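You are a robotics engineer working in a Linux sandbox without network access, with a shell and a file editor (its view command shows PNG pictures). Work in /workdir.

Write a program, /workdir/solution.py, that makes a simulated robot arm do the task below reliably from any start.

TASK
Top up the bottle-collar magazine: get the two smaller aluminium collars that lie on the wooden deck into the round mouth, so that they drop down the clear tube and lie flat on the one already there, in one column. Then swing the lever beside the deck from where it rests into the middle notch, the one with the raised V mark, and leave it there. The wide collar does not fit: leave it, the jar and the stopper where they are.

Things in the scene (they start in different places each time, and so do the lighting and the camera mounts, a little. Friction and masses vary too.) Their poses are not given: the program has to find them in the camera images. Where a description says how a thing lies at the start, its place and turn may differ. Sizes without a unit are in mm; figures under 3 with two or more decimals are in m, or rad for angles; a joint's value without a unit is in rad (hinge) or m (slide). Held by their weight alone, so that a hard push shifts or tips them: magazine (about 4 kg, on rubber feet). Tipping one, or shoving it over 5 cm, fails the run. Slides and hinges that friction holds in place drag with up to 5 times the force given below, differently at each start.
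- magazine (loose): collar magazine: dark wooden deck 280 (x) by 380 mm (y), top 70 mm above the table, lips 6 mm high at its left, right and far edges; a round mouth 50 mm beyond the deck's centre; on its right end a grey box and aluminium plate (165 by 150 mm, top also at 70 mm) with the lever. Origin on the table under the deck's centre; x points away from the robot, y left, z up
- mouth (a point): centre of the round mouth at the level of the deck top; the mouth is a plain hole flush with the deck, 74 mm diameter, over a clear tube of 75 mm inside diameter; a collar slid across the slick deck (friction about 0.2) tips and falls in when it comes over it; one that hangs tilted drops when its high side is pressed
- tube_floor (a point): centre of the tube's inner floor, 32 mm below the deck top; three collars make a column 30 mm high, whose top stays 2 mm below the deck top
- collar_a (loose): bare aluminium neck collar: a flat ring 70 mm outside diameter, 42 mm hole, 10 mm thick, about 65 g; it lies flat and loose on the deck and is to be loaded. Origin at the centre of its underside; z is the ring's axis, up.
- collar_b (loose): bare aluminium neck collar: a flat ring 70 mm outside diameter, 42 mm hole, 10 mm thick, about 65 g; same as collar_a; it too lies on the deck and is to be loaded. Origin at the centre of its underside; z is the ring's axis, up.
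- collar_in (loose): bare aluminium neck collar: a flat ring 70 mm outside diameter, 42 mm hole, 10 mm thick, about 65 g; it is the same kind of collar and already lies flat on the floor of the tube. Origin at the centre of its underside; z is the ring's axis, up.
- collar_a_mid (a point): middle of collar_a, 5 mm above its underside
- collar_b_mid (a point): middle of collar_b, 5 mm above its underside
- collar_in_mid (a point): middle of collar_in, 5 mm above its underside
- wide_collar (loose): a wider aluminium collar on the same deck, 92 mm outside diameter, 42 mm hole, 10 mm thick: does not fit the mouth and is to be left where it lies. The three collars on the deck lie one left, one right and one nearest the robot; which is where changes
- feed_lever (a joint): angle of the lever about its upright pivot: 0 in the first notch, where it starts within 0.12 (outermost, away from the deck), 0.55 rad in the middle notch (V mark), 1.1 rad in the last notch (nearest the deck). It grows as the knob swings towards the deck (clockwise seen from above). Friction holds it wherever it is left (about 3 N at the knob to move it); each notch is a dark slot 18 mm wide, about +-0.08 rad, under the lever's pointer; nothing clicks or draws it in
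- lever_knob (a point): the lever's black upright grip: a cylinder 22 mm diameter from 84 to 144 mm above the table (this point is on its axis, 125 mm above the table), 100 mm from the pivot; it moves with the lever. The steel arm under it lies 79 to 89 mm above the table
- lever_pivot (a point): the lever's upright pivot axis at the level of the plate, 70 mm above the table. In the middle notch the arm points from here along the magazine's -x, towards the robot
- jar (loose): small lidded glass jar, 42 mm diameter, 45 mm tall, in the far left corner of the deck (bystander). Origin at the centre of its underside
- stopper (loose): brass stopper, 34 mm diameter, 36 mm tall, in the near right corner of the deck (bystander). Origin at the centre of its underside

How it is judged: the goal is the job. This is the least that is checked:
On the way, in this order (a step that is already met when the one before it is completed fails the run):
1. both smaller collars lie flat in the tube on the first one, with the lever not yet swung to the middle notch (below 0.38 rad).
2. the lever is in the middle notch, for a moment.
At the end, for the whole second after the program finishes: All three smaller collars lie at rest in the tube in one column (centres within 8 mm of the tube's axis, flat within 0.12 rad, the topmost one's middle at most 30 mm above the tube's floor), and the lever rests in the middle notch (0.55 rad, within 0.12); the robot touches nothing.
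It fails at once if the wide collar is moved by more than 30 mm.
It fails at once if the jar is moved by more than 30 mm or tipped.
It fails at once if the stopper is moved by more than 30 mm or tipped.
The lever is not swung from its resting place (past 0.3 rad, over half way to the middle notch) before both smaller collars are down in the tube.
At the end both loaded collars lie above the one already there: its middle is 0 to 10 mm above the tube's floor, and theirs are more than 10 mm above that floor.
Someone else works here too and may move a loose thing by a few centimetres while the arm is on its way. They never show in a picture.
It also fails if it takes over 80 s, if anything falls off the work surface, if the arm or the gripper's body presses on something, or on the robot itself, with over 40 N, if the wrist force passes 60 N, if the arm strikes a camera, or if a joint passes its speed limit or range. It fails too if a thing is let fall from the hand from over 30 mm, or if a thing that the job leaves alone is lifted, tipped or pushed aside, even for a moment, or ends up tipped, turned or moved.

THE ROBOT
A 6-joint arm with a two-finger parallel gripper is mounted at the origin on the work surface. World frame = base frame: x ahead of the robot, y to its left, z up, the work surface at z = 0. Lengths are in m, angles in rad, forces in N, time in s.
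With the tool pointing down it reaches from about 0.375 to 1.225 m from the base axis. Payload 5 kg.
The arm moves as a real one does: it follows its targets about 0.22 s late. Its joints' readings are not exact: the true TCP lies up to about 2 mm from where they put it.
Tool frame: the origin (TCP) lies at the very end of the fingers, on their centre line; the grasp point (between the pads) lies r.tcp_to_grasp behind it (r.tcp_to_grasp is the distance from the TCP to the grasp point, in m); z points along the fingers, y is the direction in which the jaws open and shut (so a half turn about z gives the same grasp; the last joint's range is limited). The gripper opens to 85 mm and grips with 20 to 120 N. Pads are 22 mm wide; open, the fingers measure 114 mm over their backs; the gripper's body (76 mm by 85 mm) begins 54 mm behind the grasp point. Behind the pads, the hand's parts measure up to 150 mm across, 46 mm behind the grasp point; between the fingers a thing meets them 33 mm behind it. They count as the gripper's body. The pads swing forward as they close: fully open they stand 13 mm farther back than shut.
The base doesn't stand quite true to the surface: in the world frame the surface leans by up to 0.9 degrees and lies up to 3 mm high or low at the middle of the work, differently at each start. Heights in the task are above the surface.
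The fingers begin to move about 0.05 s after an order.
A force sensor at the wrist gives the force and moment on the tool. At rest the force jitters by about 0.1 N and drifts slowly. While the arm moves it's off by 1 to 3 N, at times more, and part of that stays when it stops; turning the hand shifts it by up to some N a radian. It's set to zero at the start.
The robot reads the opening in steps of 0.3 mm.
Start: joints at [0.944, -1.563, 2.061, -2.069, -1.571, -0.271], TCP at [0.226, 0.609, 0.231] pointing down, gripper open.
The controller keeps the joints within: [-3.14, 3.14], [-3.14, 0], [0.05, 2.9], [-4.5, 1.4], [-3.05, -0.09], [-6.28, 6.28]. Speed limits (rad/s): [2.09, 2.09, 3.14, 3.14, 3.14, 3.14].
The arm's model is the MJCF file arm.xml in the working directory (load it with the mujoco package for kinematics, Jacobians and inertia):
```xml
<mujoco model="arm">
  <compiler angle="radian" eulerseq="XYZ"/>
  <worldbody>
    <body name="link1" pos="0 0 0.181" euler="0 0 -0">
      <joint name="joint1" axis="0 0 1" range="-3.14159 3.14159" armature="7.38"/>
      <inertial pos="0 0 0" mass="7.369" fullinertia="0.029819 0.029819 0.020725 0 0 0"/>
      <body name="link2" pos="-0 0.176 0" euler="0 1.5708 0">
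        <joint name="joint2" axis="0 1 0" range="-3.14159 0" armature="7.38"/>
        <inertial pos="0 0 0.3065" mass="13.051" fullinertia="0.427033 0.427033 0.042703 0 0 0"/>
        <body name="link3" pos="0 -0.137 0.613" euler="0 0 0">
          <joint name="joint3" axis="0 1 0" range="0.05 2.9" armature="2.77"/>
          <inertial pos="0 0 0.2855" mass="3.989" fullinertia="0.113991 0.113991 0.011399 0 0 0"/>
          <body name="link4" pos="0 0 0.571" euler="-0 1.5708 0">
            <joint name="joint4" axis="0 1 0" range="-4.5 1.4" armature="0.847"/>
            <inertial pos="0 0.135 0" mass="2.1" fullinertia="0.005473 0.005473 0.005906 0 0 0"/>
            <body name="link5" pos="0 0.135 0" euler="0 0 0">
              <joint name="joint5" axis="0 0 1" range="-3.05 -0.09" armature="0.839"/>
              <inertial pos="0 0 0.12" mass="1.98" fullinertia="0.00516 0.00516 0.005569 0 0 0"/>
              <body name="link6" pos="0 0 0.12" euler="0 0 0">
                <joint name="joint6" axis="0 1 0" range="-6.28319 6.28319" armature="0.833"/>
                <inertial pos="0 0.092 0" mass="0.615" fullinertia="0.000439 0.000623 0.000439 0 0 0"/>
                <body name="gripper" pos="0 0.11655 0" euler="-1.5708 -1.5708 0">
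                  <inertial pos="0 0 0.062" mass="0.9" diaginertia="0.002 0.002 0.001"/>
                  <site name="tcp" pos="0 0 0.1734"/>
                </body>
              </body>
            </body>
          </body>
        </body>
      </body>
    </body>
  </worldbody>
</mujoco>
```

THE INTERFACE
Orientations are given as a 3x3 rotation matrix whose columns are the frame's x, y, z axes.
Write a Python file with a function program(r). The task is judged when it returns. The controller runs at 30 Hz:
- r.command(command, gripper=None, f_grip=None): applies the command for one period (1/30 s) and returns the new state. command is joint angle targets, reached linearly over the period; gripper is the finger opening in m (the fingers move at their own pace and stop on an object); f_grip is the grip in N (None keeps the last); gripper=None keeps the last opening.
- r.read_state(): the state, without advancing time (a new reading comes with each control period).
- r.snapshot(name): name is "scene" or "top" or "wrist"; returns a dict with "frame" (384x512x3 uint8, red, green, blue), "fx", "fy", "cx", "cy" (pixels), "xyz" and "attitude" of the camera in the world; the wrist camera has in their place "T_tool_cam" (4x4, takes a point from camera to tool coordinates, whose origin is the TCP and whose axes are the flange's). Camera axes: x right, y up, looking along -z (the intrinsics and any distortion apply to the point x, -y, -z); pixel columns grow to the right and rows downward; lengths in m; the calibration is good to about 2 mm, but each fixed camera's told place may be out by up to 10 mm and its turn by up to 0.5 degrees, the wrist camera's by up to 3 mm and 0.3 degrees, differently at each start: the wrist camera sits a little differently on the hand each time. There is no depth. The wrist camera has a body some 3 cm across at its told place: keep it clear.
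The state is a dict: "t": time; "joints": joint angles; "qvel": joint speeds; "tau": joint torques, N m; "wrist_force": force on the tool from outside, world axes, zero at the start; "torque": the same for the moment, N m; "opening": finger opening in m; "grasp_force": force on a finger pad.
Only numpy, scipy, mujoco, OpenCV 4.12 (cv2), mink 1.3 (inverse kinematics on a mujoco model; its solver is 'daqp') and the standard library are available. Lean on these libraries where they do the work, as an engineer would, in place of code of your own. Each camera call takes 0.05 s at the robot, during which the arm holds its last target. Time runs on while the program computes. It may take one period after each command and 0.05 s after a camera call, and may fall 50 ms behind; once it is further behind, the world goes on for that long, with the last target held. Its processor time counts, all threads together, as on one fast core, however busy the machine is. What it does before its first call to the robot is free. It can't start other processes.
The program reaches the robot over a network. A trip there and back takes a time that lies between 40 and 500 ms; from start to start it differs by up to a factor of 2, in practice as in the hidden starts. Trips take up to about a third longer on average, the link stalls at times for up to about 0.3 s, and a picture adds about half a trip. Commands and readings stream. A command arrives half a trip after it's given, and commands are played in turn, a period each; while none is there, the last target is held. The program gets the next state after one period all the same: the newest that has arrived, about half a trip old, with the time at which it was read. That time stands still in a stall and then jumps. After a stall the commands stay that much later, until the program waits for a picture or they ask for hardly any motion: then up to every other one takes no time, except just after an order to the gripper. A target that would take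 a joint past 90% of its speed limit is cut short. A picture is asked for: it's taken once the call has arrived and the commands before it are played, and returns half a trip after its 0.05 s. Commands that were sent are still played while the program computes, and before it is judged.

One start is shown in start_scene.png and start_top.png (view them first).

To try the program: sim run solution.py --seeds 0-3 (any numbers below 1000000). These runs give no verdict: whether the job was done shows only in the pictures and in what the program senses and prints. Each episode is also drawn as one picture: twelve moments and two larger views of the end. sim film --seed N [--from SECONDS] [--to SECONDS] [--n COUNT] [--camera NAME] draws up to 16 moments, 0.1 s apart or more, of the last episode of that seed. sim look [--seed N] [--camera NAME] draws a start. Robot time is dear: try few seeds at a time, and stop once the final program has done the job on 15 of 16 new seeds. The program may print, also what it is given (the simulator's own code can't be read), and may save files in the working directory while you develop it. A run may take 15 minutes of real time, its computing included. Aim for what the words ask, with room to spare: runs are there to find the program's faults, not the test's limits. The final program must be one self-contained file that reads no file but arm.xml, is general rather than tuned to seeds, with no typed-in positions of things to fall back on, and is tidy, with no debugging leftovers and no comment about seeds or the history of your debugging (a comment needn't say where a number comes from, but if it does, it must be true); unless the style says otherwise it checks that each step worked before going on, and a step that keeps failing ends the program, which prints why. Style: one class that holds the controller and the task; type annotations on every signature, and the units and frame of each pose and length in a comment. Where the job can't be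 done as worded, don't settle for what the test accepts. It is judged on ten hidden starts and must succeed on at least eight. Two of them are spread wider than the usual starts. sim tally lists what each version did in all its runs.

```bash
cd /workdir; ls -la; cat arm.xml | head -5; sim --help; nproc; python -V
```

View /workdir/start_scene.png

View /workdir/start_top.png

```text
total 528
drwxr-xr-x  3 agent agent   4096 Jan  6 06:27 .
drwxr-xr-x 23 root  root    4096 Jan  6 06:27 ..
-rw-r--r--  1 agent agent   1916 Jan  1  1970 arm.xml
drwxr-xr-x  2 agent agent   4096 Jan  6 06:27 pics
-rw-r--r--  1 agent agent 270736 Jan  1  1970 start_scene.png
-rw-r--r--  1 agent agent 248618 Jan  1  1970 start_top.png
<mujoco model="arm">
  <compiler angle="radian" eulerseq="XYZ"/>
  <worldbody>
    <body name="link1" pos="0 0 0.181" euler="0 0 -0">
      <joint name="joint1" axis="0 0 1" range="-3.14159 3.14159" armature="7.38"/>
usage: sim [-h] {run,look,film,tally} ...

positional arguments:
  {run,look,film,tally}

options:
  -h, --help            show this help message and exit
4
Python 3.13.15
```

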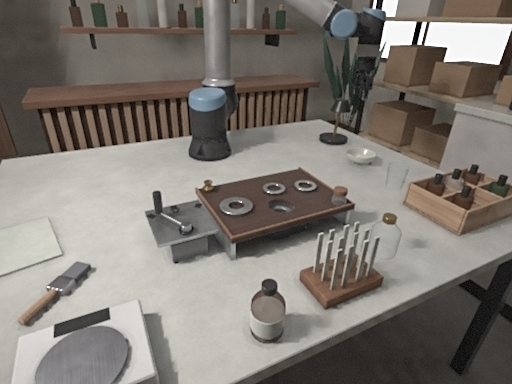

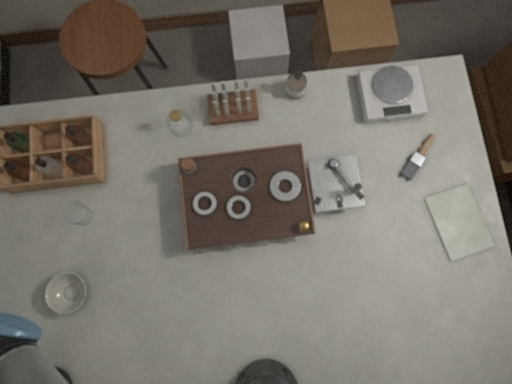

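```bash
cd /workdir; for c in run look film tally; do sim $c --help; done; ls pics; python -c "
import cv2
for n,b in (('top',(160,120,380,270)),('scene',(130,150,370,280))):
    i=cv2.imread(f'start_{n}.png')[b[1]:b[3],b[0]:b[2]]
    cv2.imwrite(f'/tmp/{n}.png',cv2.resize(i,None,fx=5,fy=5,interpolation=cv2.INTER_CUBIC))
"
```

View /tmp/top.png

View /tmp/scene.png

```text
usage: sim run [-h] [--seeds SEEDS] [--film] program

positional arguments:
  program

options:
  -h, --help     show this help message and exit
  --seeds SEEDS
  --film
usage: sim look [-h] [--seed SEED] [--camera CAMERA]

options:
  -h, --help       show this help message and exit
  --seed SEED
  --camera CAMERA
usage: sim film [-h] [--seed SEED] [--from START] [--to STOP] [--n N]
                [--camera CAMERA]

options:
  -h, --help       show this help message and exit
  --seed SEED
  --from START
  --to STOP
  --n N
  --camera CAMERA
usage: sim tally [-h] [program]

positional arguments:
  program

options:
  -h, --help  show this help message and exit
```

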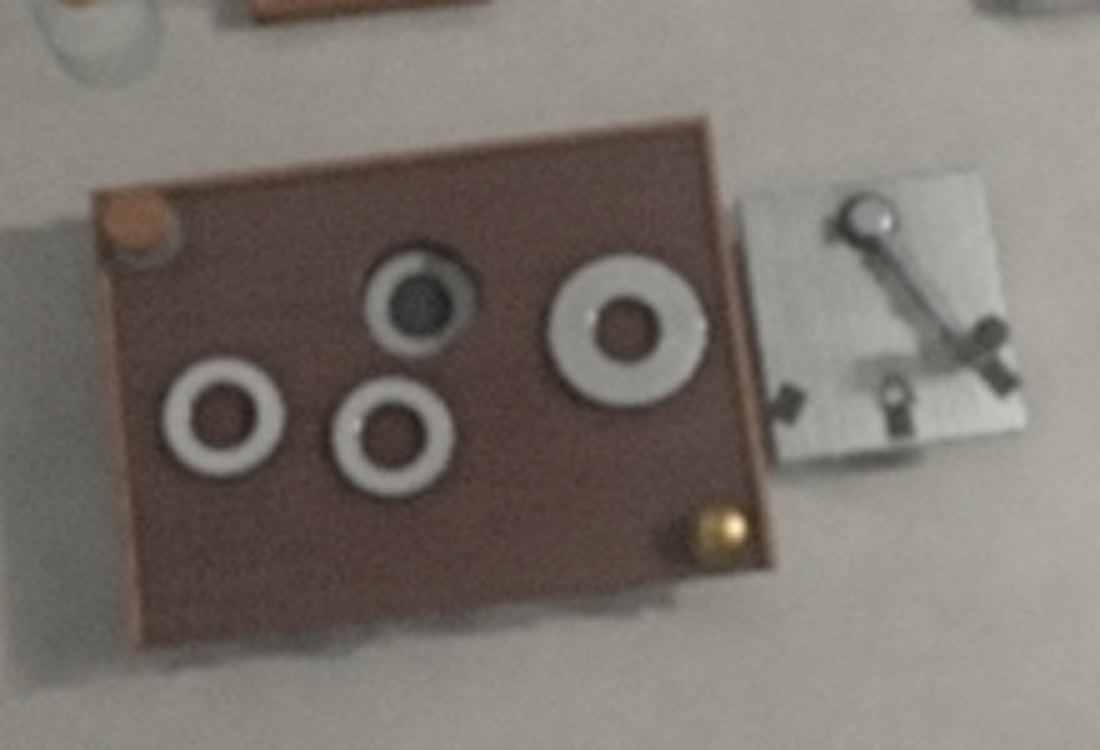

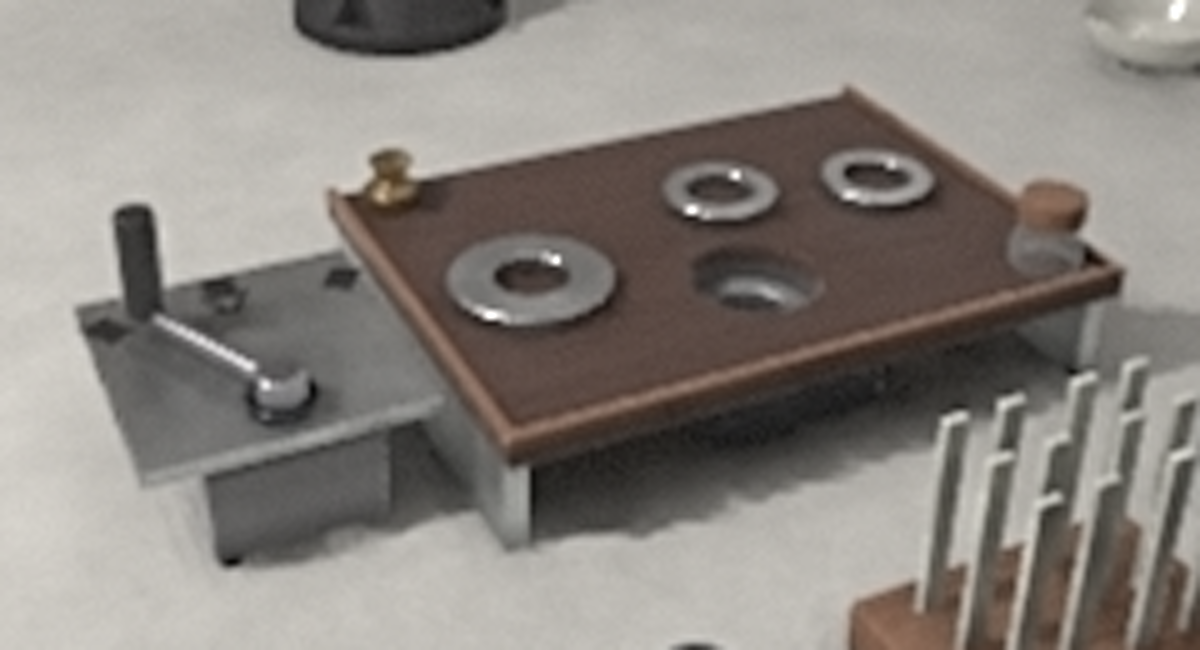

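```bash
cd /workdir; for s in 0 1 2 3 4 5 6 7 8 9 10 11; do sim look --seed $s --camera top; done; sim look --seed 0 --camera wrist; ls pics
```

```text
picture: /workdir/pics/look_1.png
picture: /workdir/pics/look_2.png
picture: /workdir/pics/look_3.png
picture: /workdir/pics/look_4.png
picture: /workdir/pics/look_5.png
picture: /workdir/pics/look_6.png
picture: /workdir/pics/look_7.png
picture: /workdir/pics/look_8.png
picture: /workdir/pics/look_9.png
picture: /workdir/pics/look_10.png
picture: /workdir/pics/look_11.png
picture: /workdir/pics/look_12.png
picture: /workdir/pics/look_13.png
look_1.png
look_10.png
look_11.png
look_12.png
look_13.png
look_2.png
look_3.png
look_4.png
look_5.png
look_6.png
look_7.png
look_8.png
look_9.png
```

```bash
cd /workdir; python -c "
import cv2,numpy as np
im=[cv2.imread(f'pics/look_{i}.png') for i in range(1,13)]
print(im[0].shape)
cv2.imwrite('/tmp/m.png',np.vstack([np.hstack(im[i:i+3]) for i in range(0,12,3)]))"
```

View /tmp/m.png

View /workdir/pics/look_13.png

```text
(384, 512, 3)
```

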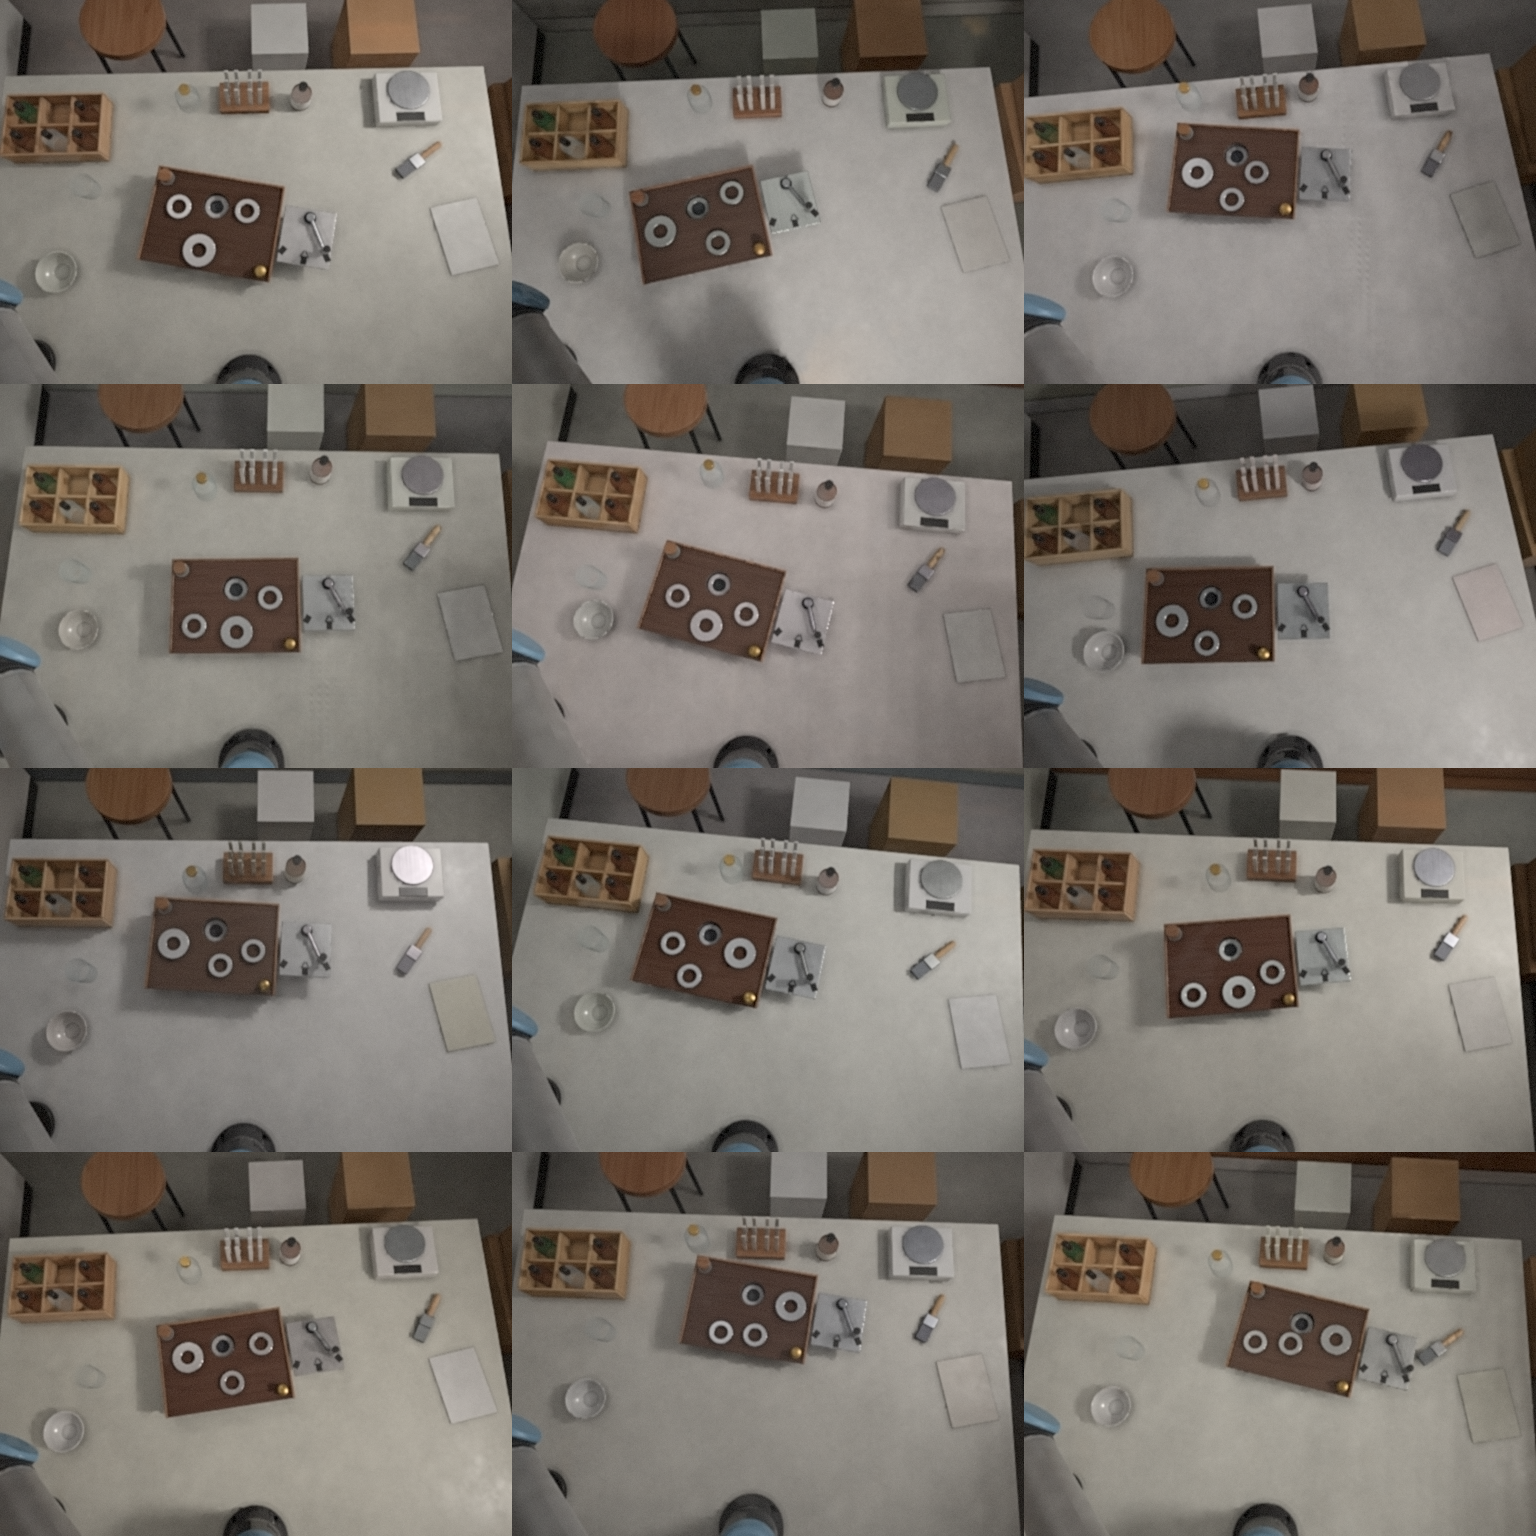

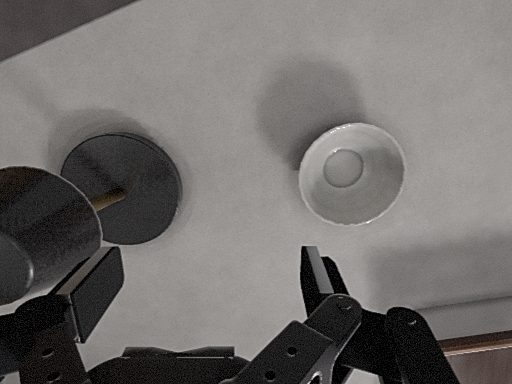

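```bash
cd /workdir; mkdir -p data; cat > grab.py <<'E'
import pickle,os,time,numpy as np
def program(r):
    d={}
    print([a for a in dir(r) if not a.startswith('_')], r.tcp_to_grasp)
    print(r.read_state())
    for n in ('top','scene','wrist'):
        d[n]=r.snapshot(n); print(n,{k:v for k,v in d[n].items() if k!='frame'}, r.read_state()['t'])
    pickle.dump(d,open(f'data/g{len(os.listdir("data"))}.pkl','wb'))
E
sim run grab.py --seeds 0; ls data pics
```

```text
seed 0: ran (1.79 s)
  peaks (forces smoothed over 0.04 s; joint_speed as a share of its limit): {'wrist_N': 0.03, 'joint_speed': 0.0}
  printed:
    ['MotionError', 'command', 'read_state', 'snapshot', 'tcp_to_grasp'] 0.0187
    {'t': 0.0, 'joints': array([ 0.94399504, -1.56330255,  2.06120919, -2.06879817, -1.57080053,
           -0.27101265]), 'qvel': array([ 0.0004911 , -0.00025978, -0.0009472 , -0.00033462, -0.00060817,
            0.00011721]), 'tau': array([ 4.50372353e-02, -4.25863246e+01, -4.12742491e+01, -4.16456862e+00,
           -3.02835071e-02,  2.66198090e-02]), 'wrist_force': array([0., 0., 0.]), 'torque': array([-6.04332893e-05, -8.50315688e-04,  5.14364803e-04]), 'grasp_force': 0.0, 'opening': 0.085544}
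    top {'fx': 398.3960832744203, 'fy': 398.3960832744203, 'cx': 261.30576067451193, 'cy': 193.04148816681422, 'xyz': array([ 0.31830053, -0.05436729,  1.22064016]), 'attitude': array([[-0.02856656,  0.97848625, -0.20432478],
           [-0.9995334 , -0.03017313, -0.00475106],
           [-0.01081397,  0.20409372,  0.97889163]])} 0.125
    scene {'fx': 321.568570189074, 'fy': 321.568570189074, 'cx': 255.1055914704756, 'cy': 191.03753301730524, 'xyz': array([ 1.26010263, -0.43855733,  0.55197349]), 'attitude': array([[ 0.48243159, -0.42451118,  0.76619189],
           [ 0.87584506,  0.22134085, -0.42883991],
           [ 0.01245777,  0.8779513 ,  0.47858784]])} 0.2667
    wrist {'fx': 305.7736385810782, 'fy': 305.7736385810782, 'cx': 258.23375406420337, 'cy': 184.5120991415743, 'T_tool_cam': array([[-3.05937886e-04,  9.51256567e-01,  3.08400470e-01,
             7.90069908e-02],
           [ 9.99999907e-01,  1.97654971e-04,  3.82351133e-04,
             2.36638048e-02],
           [ 3.02757140e-04,  3.08400558e-01, -9.51256539e-01,
            -1.42429568e-01],
           [ 0.00000000e+00,  0.00000000e+00,  0.00000000e+00,
             1.00000000e+00]])} 0.4583
1 run
data:
g0.pkl

pics:
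look_1.png
look_10.png
look_11.png
look_12.png
look_13.png
look_2.png
look_3.png
look_4.png
look_5.png
look_6.png
look_7.png
look_8.png
look_9.png
```

```bash
cd /workdir; cat > base.py <<'E'
import numpy as np, mujoco, mink, cv2, pickle, os
from scipy.spatial.transform import Rotation
DT=1/30
def down(yaw):
    c,s=np.cos(yaw),np.sin(yaw)
    return np.array([[c,s,0],[s,-c,0],[0,0,-1.]])
def find_deck(snap):
    res=0.004; xs=np.arange(0.15,1.15,res); ys=np.arange(-0.7,0.7,res)
    X,Y=np.meshgrid(xs,ys,indexing='ij')
    P=(np.stack([X,Y,np.full_like(X,0.07)],-1)-snap['xyz'])@snap['attitude']
    u=snap['cx']+snap['fx']*P[...,0]/-P[...,2]; v=snap['cy']-snap['fy']*P[...,1]/-P[...,2]
    im=cv2.remap(snap['frame'],u.astype('f4'),v.astype('f4'),cv2.INTER_LINEAR).astype('f4')
    im/=np.median(im.reshape(-1,3),0)
    wood=((im[...,0]>1.2*im[...,1])&(im[...,1]<0.62)).astype('f4')
    g=np.arange(-70,71)*res; A,B=np.meshgrid(g,g,indexing='ij'); best=(-1,)
    for yaw in np.radians(np.arange(-40,41,2)):
        a=A*np.cos(yaw)+B*np.sin(yaw); b=-A*np.sin(yaw)+B*np.cos(yaw)
        d=np.maximum(abs(a)-.14,abs(b)-.19)
        k=(d<0).astype('f4')-((d>0)&(d<.03)); k/=(d<0).sum()
        s=cv2.filter2D(wood,-1,k.astype('f4'),borderType=cv2.BORDER_CONSTANT); i=np.unravel_index(s.argmax(),s.shape)
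        if s[i]>best[0]: best=(s[i],xs[i[0]],ys[i[1]],yaw)
    return best
class B:
    def __init__(s,r):
        s.r=r; s.m=mujoco.MjModel.from_xml_path('arm.xml'); s.c=mink.Configuration(s.m)
        s.task=mink.FrameTask('tcp','site',1.,1.); s.log=[]; s.snaps=[]
        s.st=r.read_state(); s.q=s.st['joints'].copy(); T=s.fk(s.q); s.p=T[:3,3].copy(); s.yaw=np.arctan2(T[1,0],T[0,0])
    def fk(s,q):
        s.c.update(q); return s.c.get_transform_frame_to_world('tcp','site').as_matrix()
    def ik(s,p,yaw):
        s.c.update(s.q); s.task.set_target(mink.SE3.from_rotation_and_translation(mink.SO3.from_matrix(down(yaw)),p))
        for _ in range(3): s.c.integrate_inplace(mink.solve_ik(s.c,[s.task],1.,'daqp',1e-9),1.)
        return s.c.q.copy()
    def step(s,p,yaw,g=None,f=None):
        s.q=s.ik(p,yaw); s.p=np.array(p); s.yaw=yaw; s.st=s.r.command(s.q,g,f)
        s.log.append(np.r_[s.st['t'],p,s.fk(s.st['joints'])[:3,3],s.st['wrist_force'],s.st['opening'],s.st['grasp_force'],s.st['torque']])
    def move(s,p,yaw=None,T=None,g=None):
        p=np.array(p,float); yaw=s.yaw if yaw is None else yaw; p0,y0=s.p,s.yaw
        T=T or max(0.5,np.linalg.norm(p-p0)/0.3,abs(yaw-y0)/1.2); n=int(T*30)
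        for i in range(1,n+1):
            t=i/n; a=t**3*(10-15*t+6*t*t); s.step(p0+a*(p-p0),y0+a*(yaw-y0),g)
    def wait(s,T,g=None,f=None):
        for _ in range(int(T*30)): s.step(s.p,s.yaw,g,f)
    def snap(s,tag):
        s.wait(0.7); d=s.r.snapshot('wrist'); s.wait(0.1); d['T']=s.fk(s.st['joints']); d['Tc']=s.fk(s.q); d['tag']=tag; d['op']=s.st['opening']; s.snaps.append(d); return d
    def save(s,pre):
        n=len([f for f in os.listdir('data') if f.startswith(pre)])
        pickle.dump((s.snaps,np.array(s.log)),open(f'data/{pre}{n}.pkl','wb')); print('saved',pre,n)
E
cat > t1.py <<'E'
def program(r):
    b=B(r); top=r.snapshot('top'); top['tag']='top'; b.snaps.append(top); sc,x,y,th=find_deck(top); print(sc,x,y,th,b.yaw)
    c=np.array([x,y,0.07]); ex=np.array([np.cos(th),np.sin(th),0]); ey=np.array([-np.sin(th),np.cos(th),0]); ez=np.array([0,0,1.])
    b.move(b.p+[0.04,-0.03,0.1])
    y0=b.yaw
    yw=th+np.pi*round((y0-th)/np.pi)
    sg=np.cos(yw-th)
    b.move(c+0.26*ez+0.0*ex-0.04*ey,yw,g=0.0); b.snap('over')
    b.move(c+0.05*ex+0.06*ez); b.snap('mouth')
    b.move(c+0.05*ex+0.06*ez,yw+np.pi/2); b.snap('mouth90')
    b.move(c+0.05*ex+0.06*ez,yw-np.pi/2); b.snap('mouth-90')
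    b.move(c+0.15*ez,yw);
    b.move(c-0.28*ey+0.13*ez-0.04*ex,yw,g=0.085); b.snap('lever')
    b.save('a')
E
cat base.py t1.py > x.py; python -c "
from base import *
import time
d=pickle.load(open('data/g0.pkl','rb')); t=time.time(); print(find_deck(d['top']),time.time()-t)
for i in range(1,13):
    d['top']['frame']=cv2.imread(f'pics/look_{i}.png')[...,::-1].copy(); print(np.round(find_deck(d['top']),3))
"; sim run x.py --seeds 0-2
```

```text
(np.float32(0.769809), np.float64(0.4780000000000003), np.float64(0.09600000000000075), np.float64(-0.20943951023931956)) 0.648862361907959
[ 0.77   0.478  0.096 -0.209]
[0.694 0.478 0.168 0.209]
[ 0.704  0.634  0.104 -0.105]
[0.726 0.482 0.024 0.   ]
[ 0.68   0.498  0.128 -0.314]
[0.773 0.458 0.176 0.   ]
[ 0.482  0.614  0.096 -0.105]
[ 0.775  0.602  0.156 -0.244]
[0.776 0.554 0.116 0.07 ]
[0.744 0.514 0.06  0.105]
[ 0.616  0.674  0.024 -0.209]
[ 0.677  0.582 -0.088 -0.314]
seed 0: ran (16.12 s, 0.58 s of it while the program computed)
  peaks (forces smoothed over 0.04 s; joint_speed as a share of its limit): {'wrist_N': 2.49, 'joint_speed': 0.7}
  printed:
    0.769809 0.4780000000000003 0.09600000000000075 -0.20943951023931956 1.215011371159071
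    saved a 2
seed 1: ran (15.4 s, 0.29 s of it while the program computed)
  peaks (forces smoothed over 0.04 s; joint_speed as a share of its limit): {'wrist_N': 2.49, 'joint_speed': 0.7}
  printed:
    0.71636856 0.4700000000000003 0.19600000000000084 0.17453292519943295 1.2150017764421475
    saved a 1
seed 2: ran (16.07 s, 0.26 s of it while the program computed)
  peaks (forces smoothed over 0.04 s; joint_speed as a share of its limit): {'wrist_N': 2.5, 'joint_speed': 0.7}
  printed:
    0.74056816 0.6540000000000005 0.10000000000000075 -0.17453292519943295 1.2150048590529114
    saved a 0
seed 0 drawn, picture: /workdir/pics/film_4_0.png
seed 1 drawn, picture: /workdir/pics/film_4_1.png
seed 2 drawn, picture: /workdir/pics/film_4_2.png
3 run
```

```bash
cd /workdir; python -c "
from base import *
rows=[]
for n in range(3):
    s,l=pickle.load(open(f'data/a{n}.pkl','rb')); rows.append(np.vstack([x['frame'][...,::-1] for x in (s[1],s[2],s[3],s[5])]))
    for x in s[1:]: print(x['tag'],x['op'],np.round((x['T']-x['Tc'])[:3,3]*1e3,2))
    print(s[1]['T_tool_cam'],s[1]['fx'])
cv2.imwrite('/tmp/m.png',np.hstack(rows))"
```

View /tmp/m.png

View /workdir/pics/film_4_0.png

```text
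over 0.0 [-0. -0.  0.]
mouth 0.0 [-0.01 -0.01  0.03]
mouth90 0.0 [-0. -0.  0.]
mouth-90 0.0 [ 0. -0.  0.]
lever 0.084952 [0.01 0.02 0.01]
[[-3.05937886e-04  9.51256567e-01  3.08400470e-01  7.90064916e-02]
 [ 9.99999907e-01  1.97654971e-04  3.82351133e-04  2.36635997e-02]
 [ 3.02757140e-04  3.08400558e-01 -9.51256539e-01 -1.42430530e-01]
 [ 0.00000000e+00  0.00000000e+00  0.00000000e+00  1.00000000e+00]] 305.7736385810782
over 0.0 [-0.    0.01 -0.  ]
mouth 0.0 [-0.   -0.01  0.02]
mouth90 0.0 [0. 0. 0.]
mouth-90 0.0 [ 0. -0.  0.]
lever 0.084952 [-0.    0.02  0.  ]
[[-3.05937886e-04  9.51256567e-01  3.08400470e-01  7.90070619e-02]
 [ 9.99999907e-01  1.97654971e-04  3.82351133e-04  2.36632377e-02]
 [ 3.02757140e-04  3.08400558e-01 -9.51256539e-01 -1.42429770e-01]
 [ 0.00000000e+00  0.00000000e+00  0.00000000e+00  1.00000000e+00]] 305.7736385810782
over 0.0 [ 0.    0.01 -0.  ]
mouth 0.0 [-0.   -0.    0.02]
mouth90 0.0 [0. 0. 0.]
mouth-90 0.0 [-0.  0.  0.]
lever 0.084952 [ 0.01  0.02 -0.  ]
[[-3.05937886e-04  9.51256567e-01  3.08400470e-01  7.90069908e-02]
 [ 9.99999907e-01  1.97654971e-04  3.82351133e-04  2.36638048e-02]
 [ 3.02757140e-04  3.08400558e-01 -9.51256539e-01 -1.42429568e-01]
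 [ 0.00000000e+00  0.00000000e+00  0.00000000e+00  1.00000000e+00]] 305.7736385810782
```

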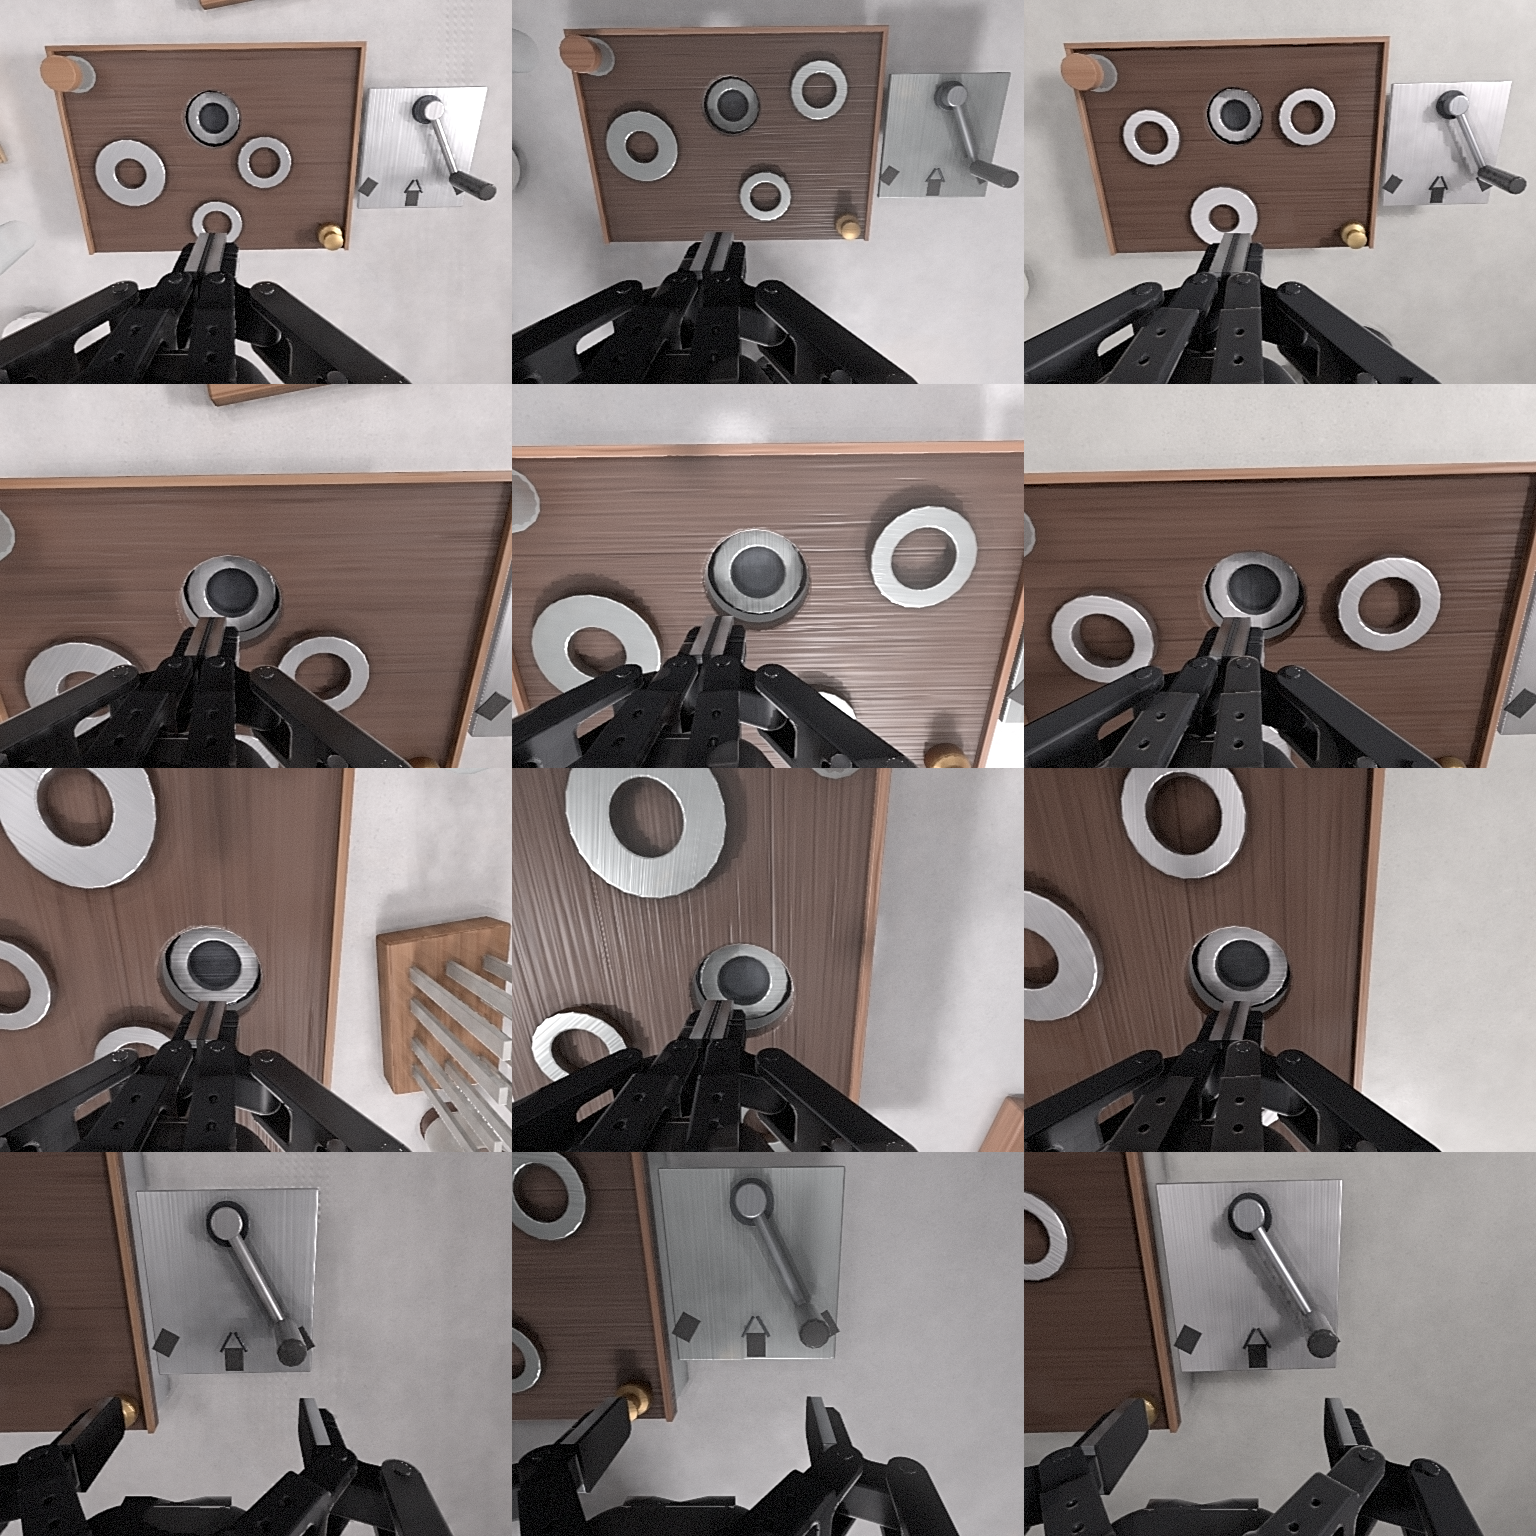

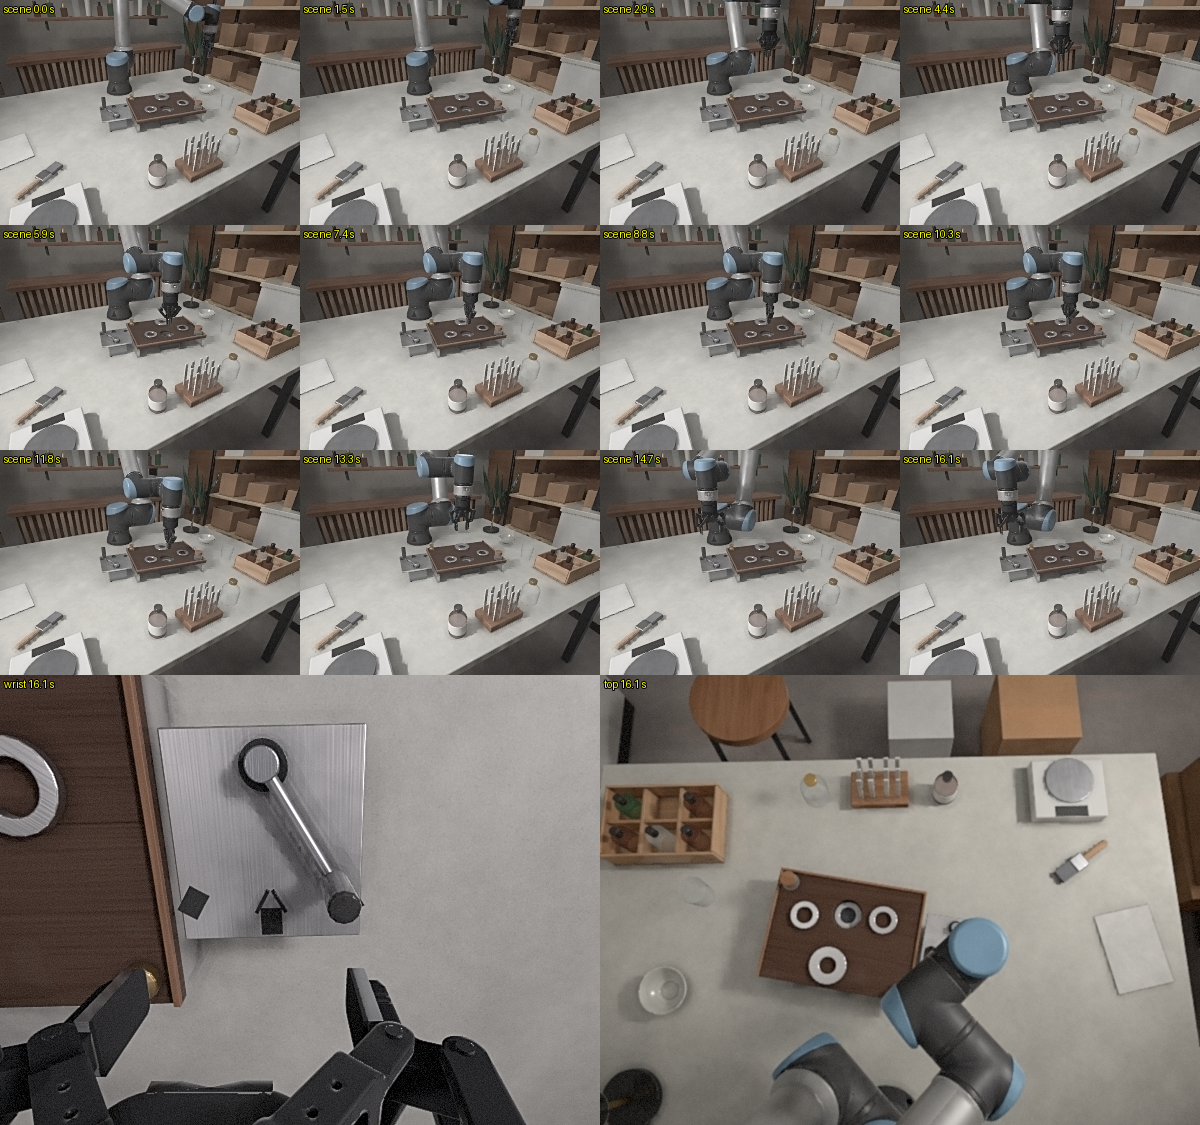

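```bash
cd /workdir; cat > rect.py <<'E'
from base import *
def rectify(d,c,z,half,res,yaw=0):
    T=d['T']@d['T_tool_cam']; g=np.arange(half,-half,-res); A,Bb=np.meshgrid(g,g,indexing='ij')
    X=c[0]+A*np.cos(yaw)-Bb*np.sin(yaw); Y=c[1]+A*np.sin(yaw)+Bb*np.cos(yaw)
    P=(np.stack([X,Y,np.full_like(X,z)],-1)-T[:3,3])@T[:3,:3]
    u=d['cx']+d['fx']*P[...,0]/-P[...,2]; v=d['cy']-d['fy']*P[...,1]/-P[...,2]
    return cv2.remap(d['frame'][...,::-1].copy(),u.astype('f4'),v.astype('f4'),cv2.INTER_CUBIC)
E
python -c "
from rect import *
rows=[]
for n in range(3):
    s,l=pickle.load(open(f'data/a{n}.pkl','rb'))
    rows.append(cv2.resize(s[2]['frame'][110:290,160:490,::-1],None,fx=3,fy=3,interpolation=cv2.INTER_CUBIC))
cv2.imwrite('/tmp/m.png',np.vstack(rows))
rows=[]
for n in range(3):
    s,l=pickle.load(open(f'data/a{n}.pkl','rb')); d=s[5]; T=d['T']
    rows.append(rectify(d,T[:2,3]+0.06*T[:2,0],0.07,0.125,0.0005,np.arctan2(T[1,0],T[0,0])))
cv2.imwrite('/tmp/n.png',np.hstack(rows))
"
```

View /tmp/m.png

View /tmp/n.png

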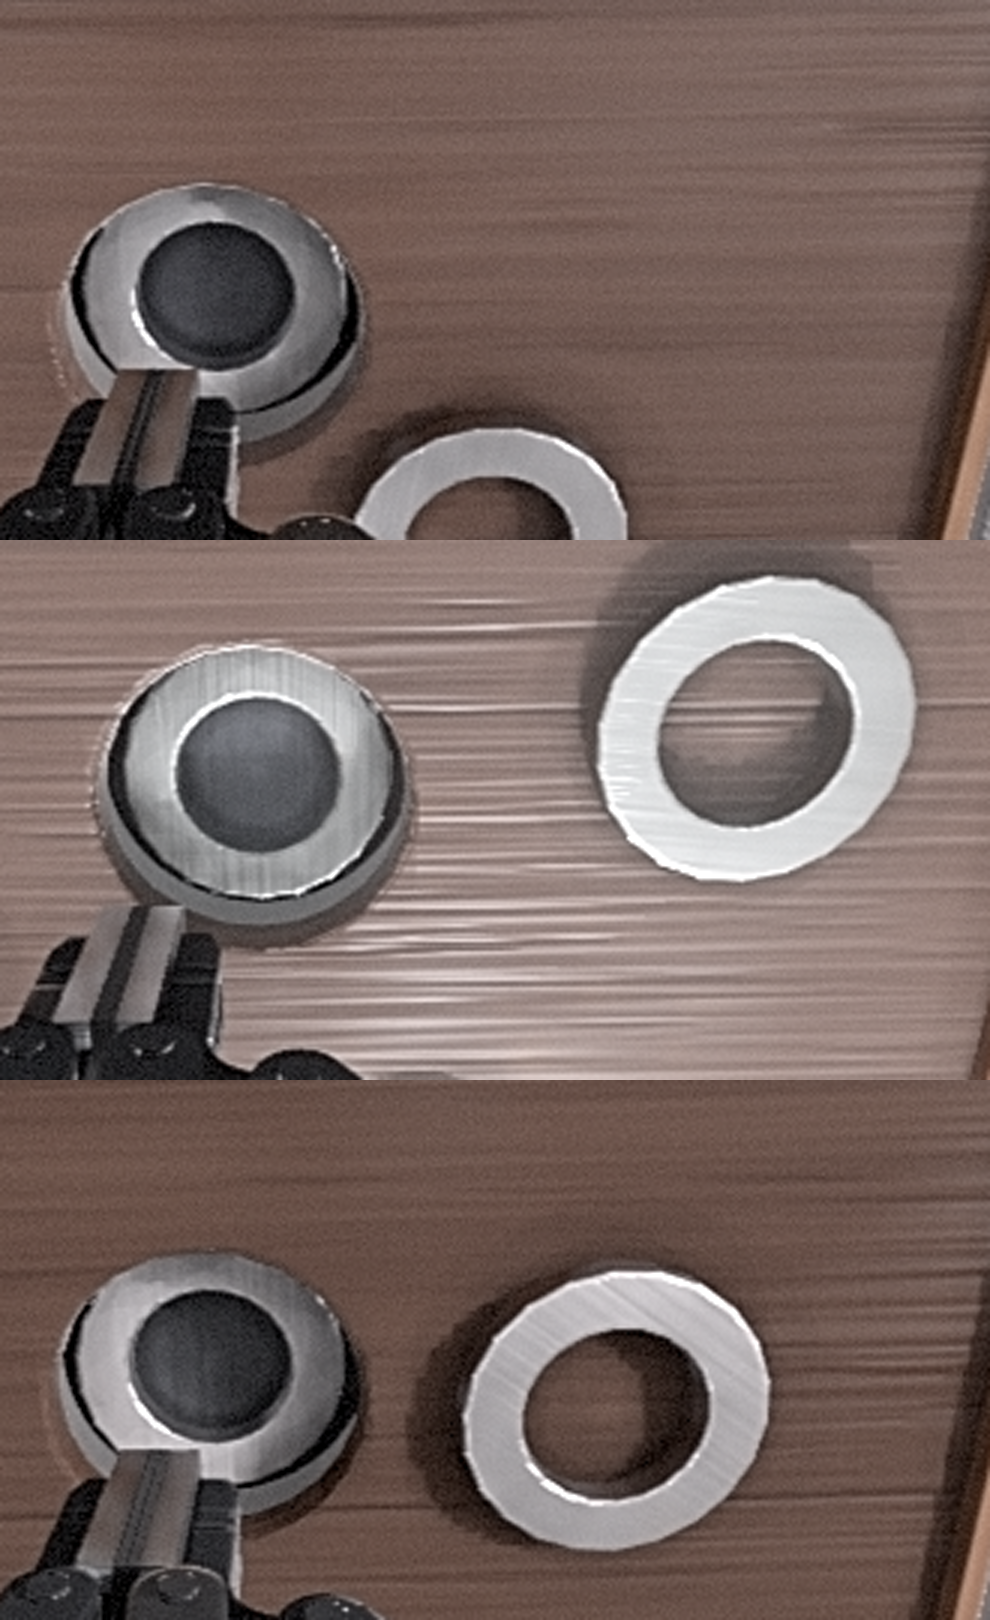

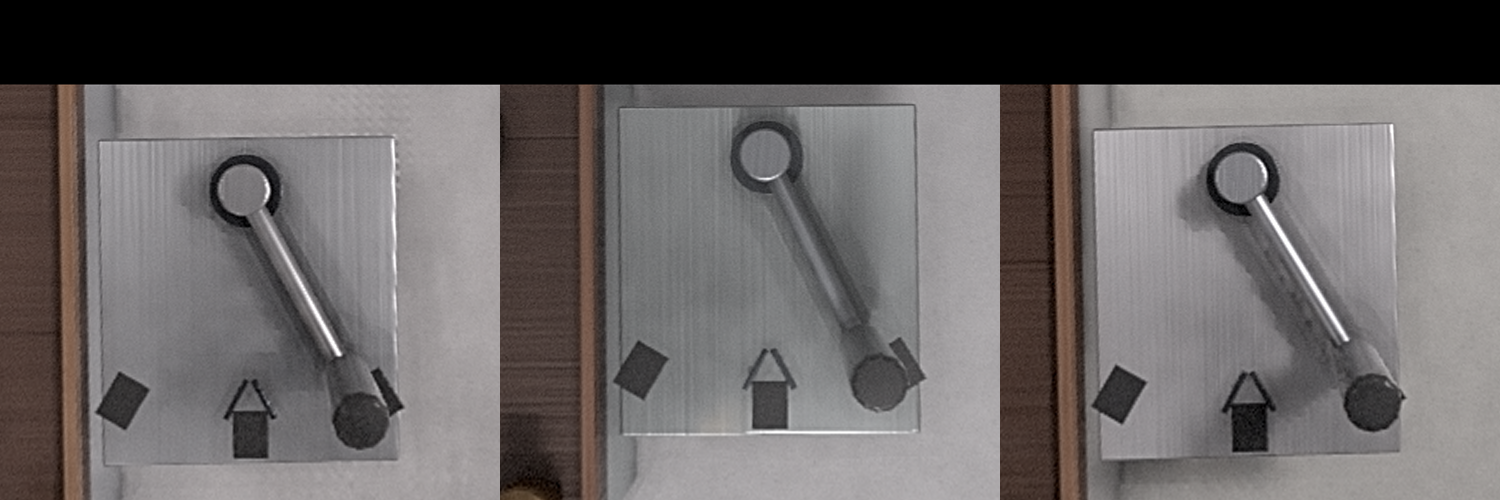

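```bash
cd /workdir; cat > vis.py <<'E'
from scipy.optimize import least_squares
from scipy.ndimage import gaussian_filter1d
def sample(d,img,P):
    T=d['T']@d['T_tool_cam']; P=(P-T[:3,3])@T[:3,:3]
    u=d['cx']+d['fx']*P[...,0]/-P[...,2]; v=d['cy']-d['fy']*P[...,1]/-P[...,2]
    return cv2.remap(img,u.astype('f4'),v.astype('f4'),cv2.INTER_LINEAR,borderMode=cv2.BORDER_REPLICATE)
def metal(d):
    L=np.log(d['frame'].astype('f4')+10); return 2*L[...,2]-L[...,0]*1.5
def rings(d,c,half,z):
    res=.002; g=np.arange(-half,half,res); A,Bb=np.meshgrid(g,g,indexing='ij'); P=np.stack([c[0]+A,c[1]+Bb,A*0+z],-1)
    im=sample(d,metal(d),P); k=np.arange(-21,22)*res; rr=np.hypot(*np.meshgrid(k,k))
    t=((rr>.021)&(rr<.035)).astype('f4'); s=cv2.matchTemplate(im,t,cv2.TM_CCOEFF_NORMED,mask=(rr<.042).astype('f4')); out=[]
    for _ in range(4):
        i=np.unravel_index(s.argmax(),s.shape); out.append((s[i],P[i[0]+21,i[1]+21])); cv2.circle(s,(int(i[1]),int(i[0])),25,-1.,-1)
    return out
def fit(d,c,w=.004):
    img=metal(d); a=np.linspace(0,2*np.pi,96,endpoint=False); u=np.stack([np.cos(a),np.sin(a),0*a],-1); o=np.arange(-w,w,.0001); pts=[]
    for R,sg in((.021,1),(.035,-1)):
        g=sg*gaussian_filter1d(sample(d,img,c+u[:,None]*(R+o)[None,:,None]),4,axis=1,order=1); pts.append(u*(R+o[g.argmax(1)])[:,None])
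    out=[]
    for p in pts:
        f=least_squares(lambda x:np.hypot(*(p[:,:2]-x[:2]).T)-x[2],[0,0,np.median(np.hypot(*p[:,:2].T))],loss='cauchy',f_scale=3e-4); out.append(f.x)
    out=np.array(out); sc=out[:,2].sum()/.056; cam=(d['T']@d['T_tool_cam'])[:3,3]; m=c+np.r_[out[:,:2].mean(0),0]
    print('fit',np.round(out*1e3,2).tolist(),np.round((cam+(m-cam)/sc)*1e3,1))
    return cam+(m-cam)/sc
E
cat > t2.py <<'E'
def program(r):
    b=B(r); top=r.snapshot('top'); top['tag']='top'; b.snaps.append(top); sc,x,y,th=find_deck(top)
    c=np.array([x,y,0.07]); ex=np.array([np.cos(th),np.sin(th),0]); ey=np.array([-np.sin(th),np.cos(th),0]); ez=np.array([0,0,1.])
    b.move(b.p+[0.04,-0.03,0.1])
    b.move(c+0.24*ez-0.04*ex-0.0*ey,th,g=0.0); d=b.snap('over')
    rs=rings(d,c,.22,.08); print(rs); mouth=c+.05*ex
    p=[p for s,p in rs if np.linalg.norm((p-mouth)[:2])>.05][0]; fit(d,p)
    b.move(p+0.03*ez-.06*ex); d=b.snap('near'); p=fit(d,rings(d,p,.07,.08)[0][1]); p=fit(d,p)
    b.move(p+.01*ez); b.snap('above'); b.move(p-.004*ez); b.wait(.6); f0=b.st['wrist_force'][2]
    while b.st['wrist_force'][2]-f0<4 and b.p[2]>p[2]-.018: b.step(b.p-ez*.003*DT,b.yaw)
    b.wait(.7); print('touch',b.p,b.fk(b.st['joints'])[:3,3],b.st['wrist_force'],f0)
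    b.move(b.p+.003*ez); b.wait(1.5,0.04,20); print(b.st['opening'],b.st['grasp_force'],b.st['wrist_force']); b.snap('grip')
    b.move(b.p+.015*ez); d=b.snap('lift'); print(b.st['opening'],b.st['grasp_force'],b.st['wrist_force']); fit(d,b.p+.007*ez)
    b.move(b.p+.02*ex,T=.4);b.move(b.p-.02*ex,T=.4); b.wait(2); d=b.snap('lift2'); fit(d,b.p+.007*ez)
    b.move(b.p-.015*ez); b.wait(1,0.)
    b.save('b')
E
cat base.py vis.py t2.py > x.py; sim run x.py --seeds 0
```

```text
seed 0: ran (21.92 s, 0.58 s of it while the program computed)
  peaks (forces smoothed over 0.04 s; joint_speed as a share of its limit): {'wrist_N': 27.32, 'joint_speed': 0.57}
  printed:
    [(np.float32(0.8998703), array([0.516, 0.194, 0.08 ])), (np.float32(0.8875211), array([ 0.498, -0.006,  0.08 ])), (np.float32(0.49863833), array([0.388, 0.134, 0.08 ])), (np.float32(0.3813982), array([0.518, 0.09 , 0.08 ]))]
    fit [[-0.47, 1.56, 20.87], [-0.59, 1.47, 35.83]] [515.4 193.9  84.6]
    fit [[0.26, 0.59, 21.63], [0.55, 0.61, 35.9]] [514.8 191.9  84.6]
    fit [[-0.16, -0.05, 21.05], [0.16, 0.01, 34.95]] [514.8 191.9  84.6]
    touch [0.51481255 0.19189359 0.07447939] [0.5153583  0.19194834 0.07526146] [-4.57208464 -9.65384788 25.05840206] -0.13209143665378356
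    0.018056 17.533288461781922 [ 6.72227814 -8.31040333 -0.81027638]
    0.018056 17.533181952894665 [ 6.66926512 -8.53281419 -1.07925859]
    fit [[-1.22, -0.5, 21.52], [-0.94, -0.16, 35.22]] [514.7 191.1 101.2]
    fit [[-1.24, -0.5, 21.52], [-0.95, -0.16, 35.21]] [514.7 191.1 101.2]
    saved b 0
seed 0 drawn, picture: /workdir/pics/film_5_0.png
1 run
```

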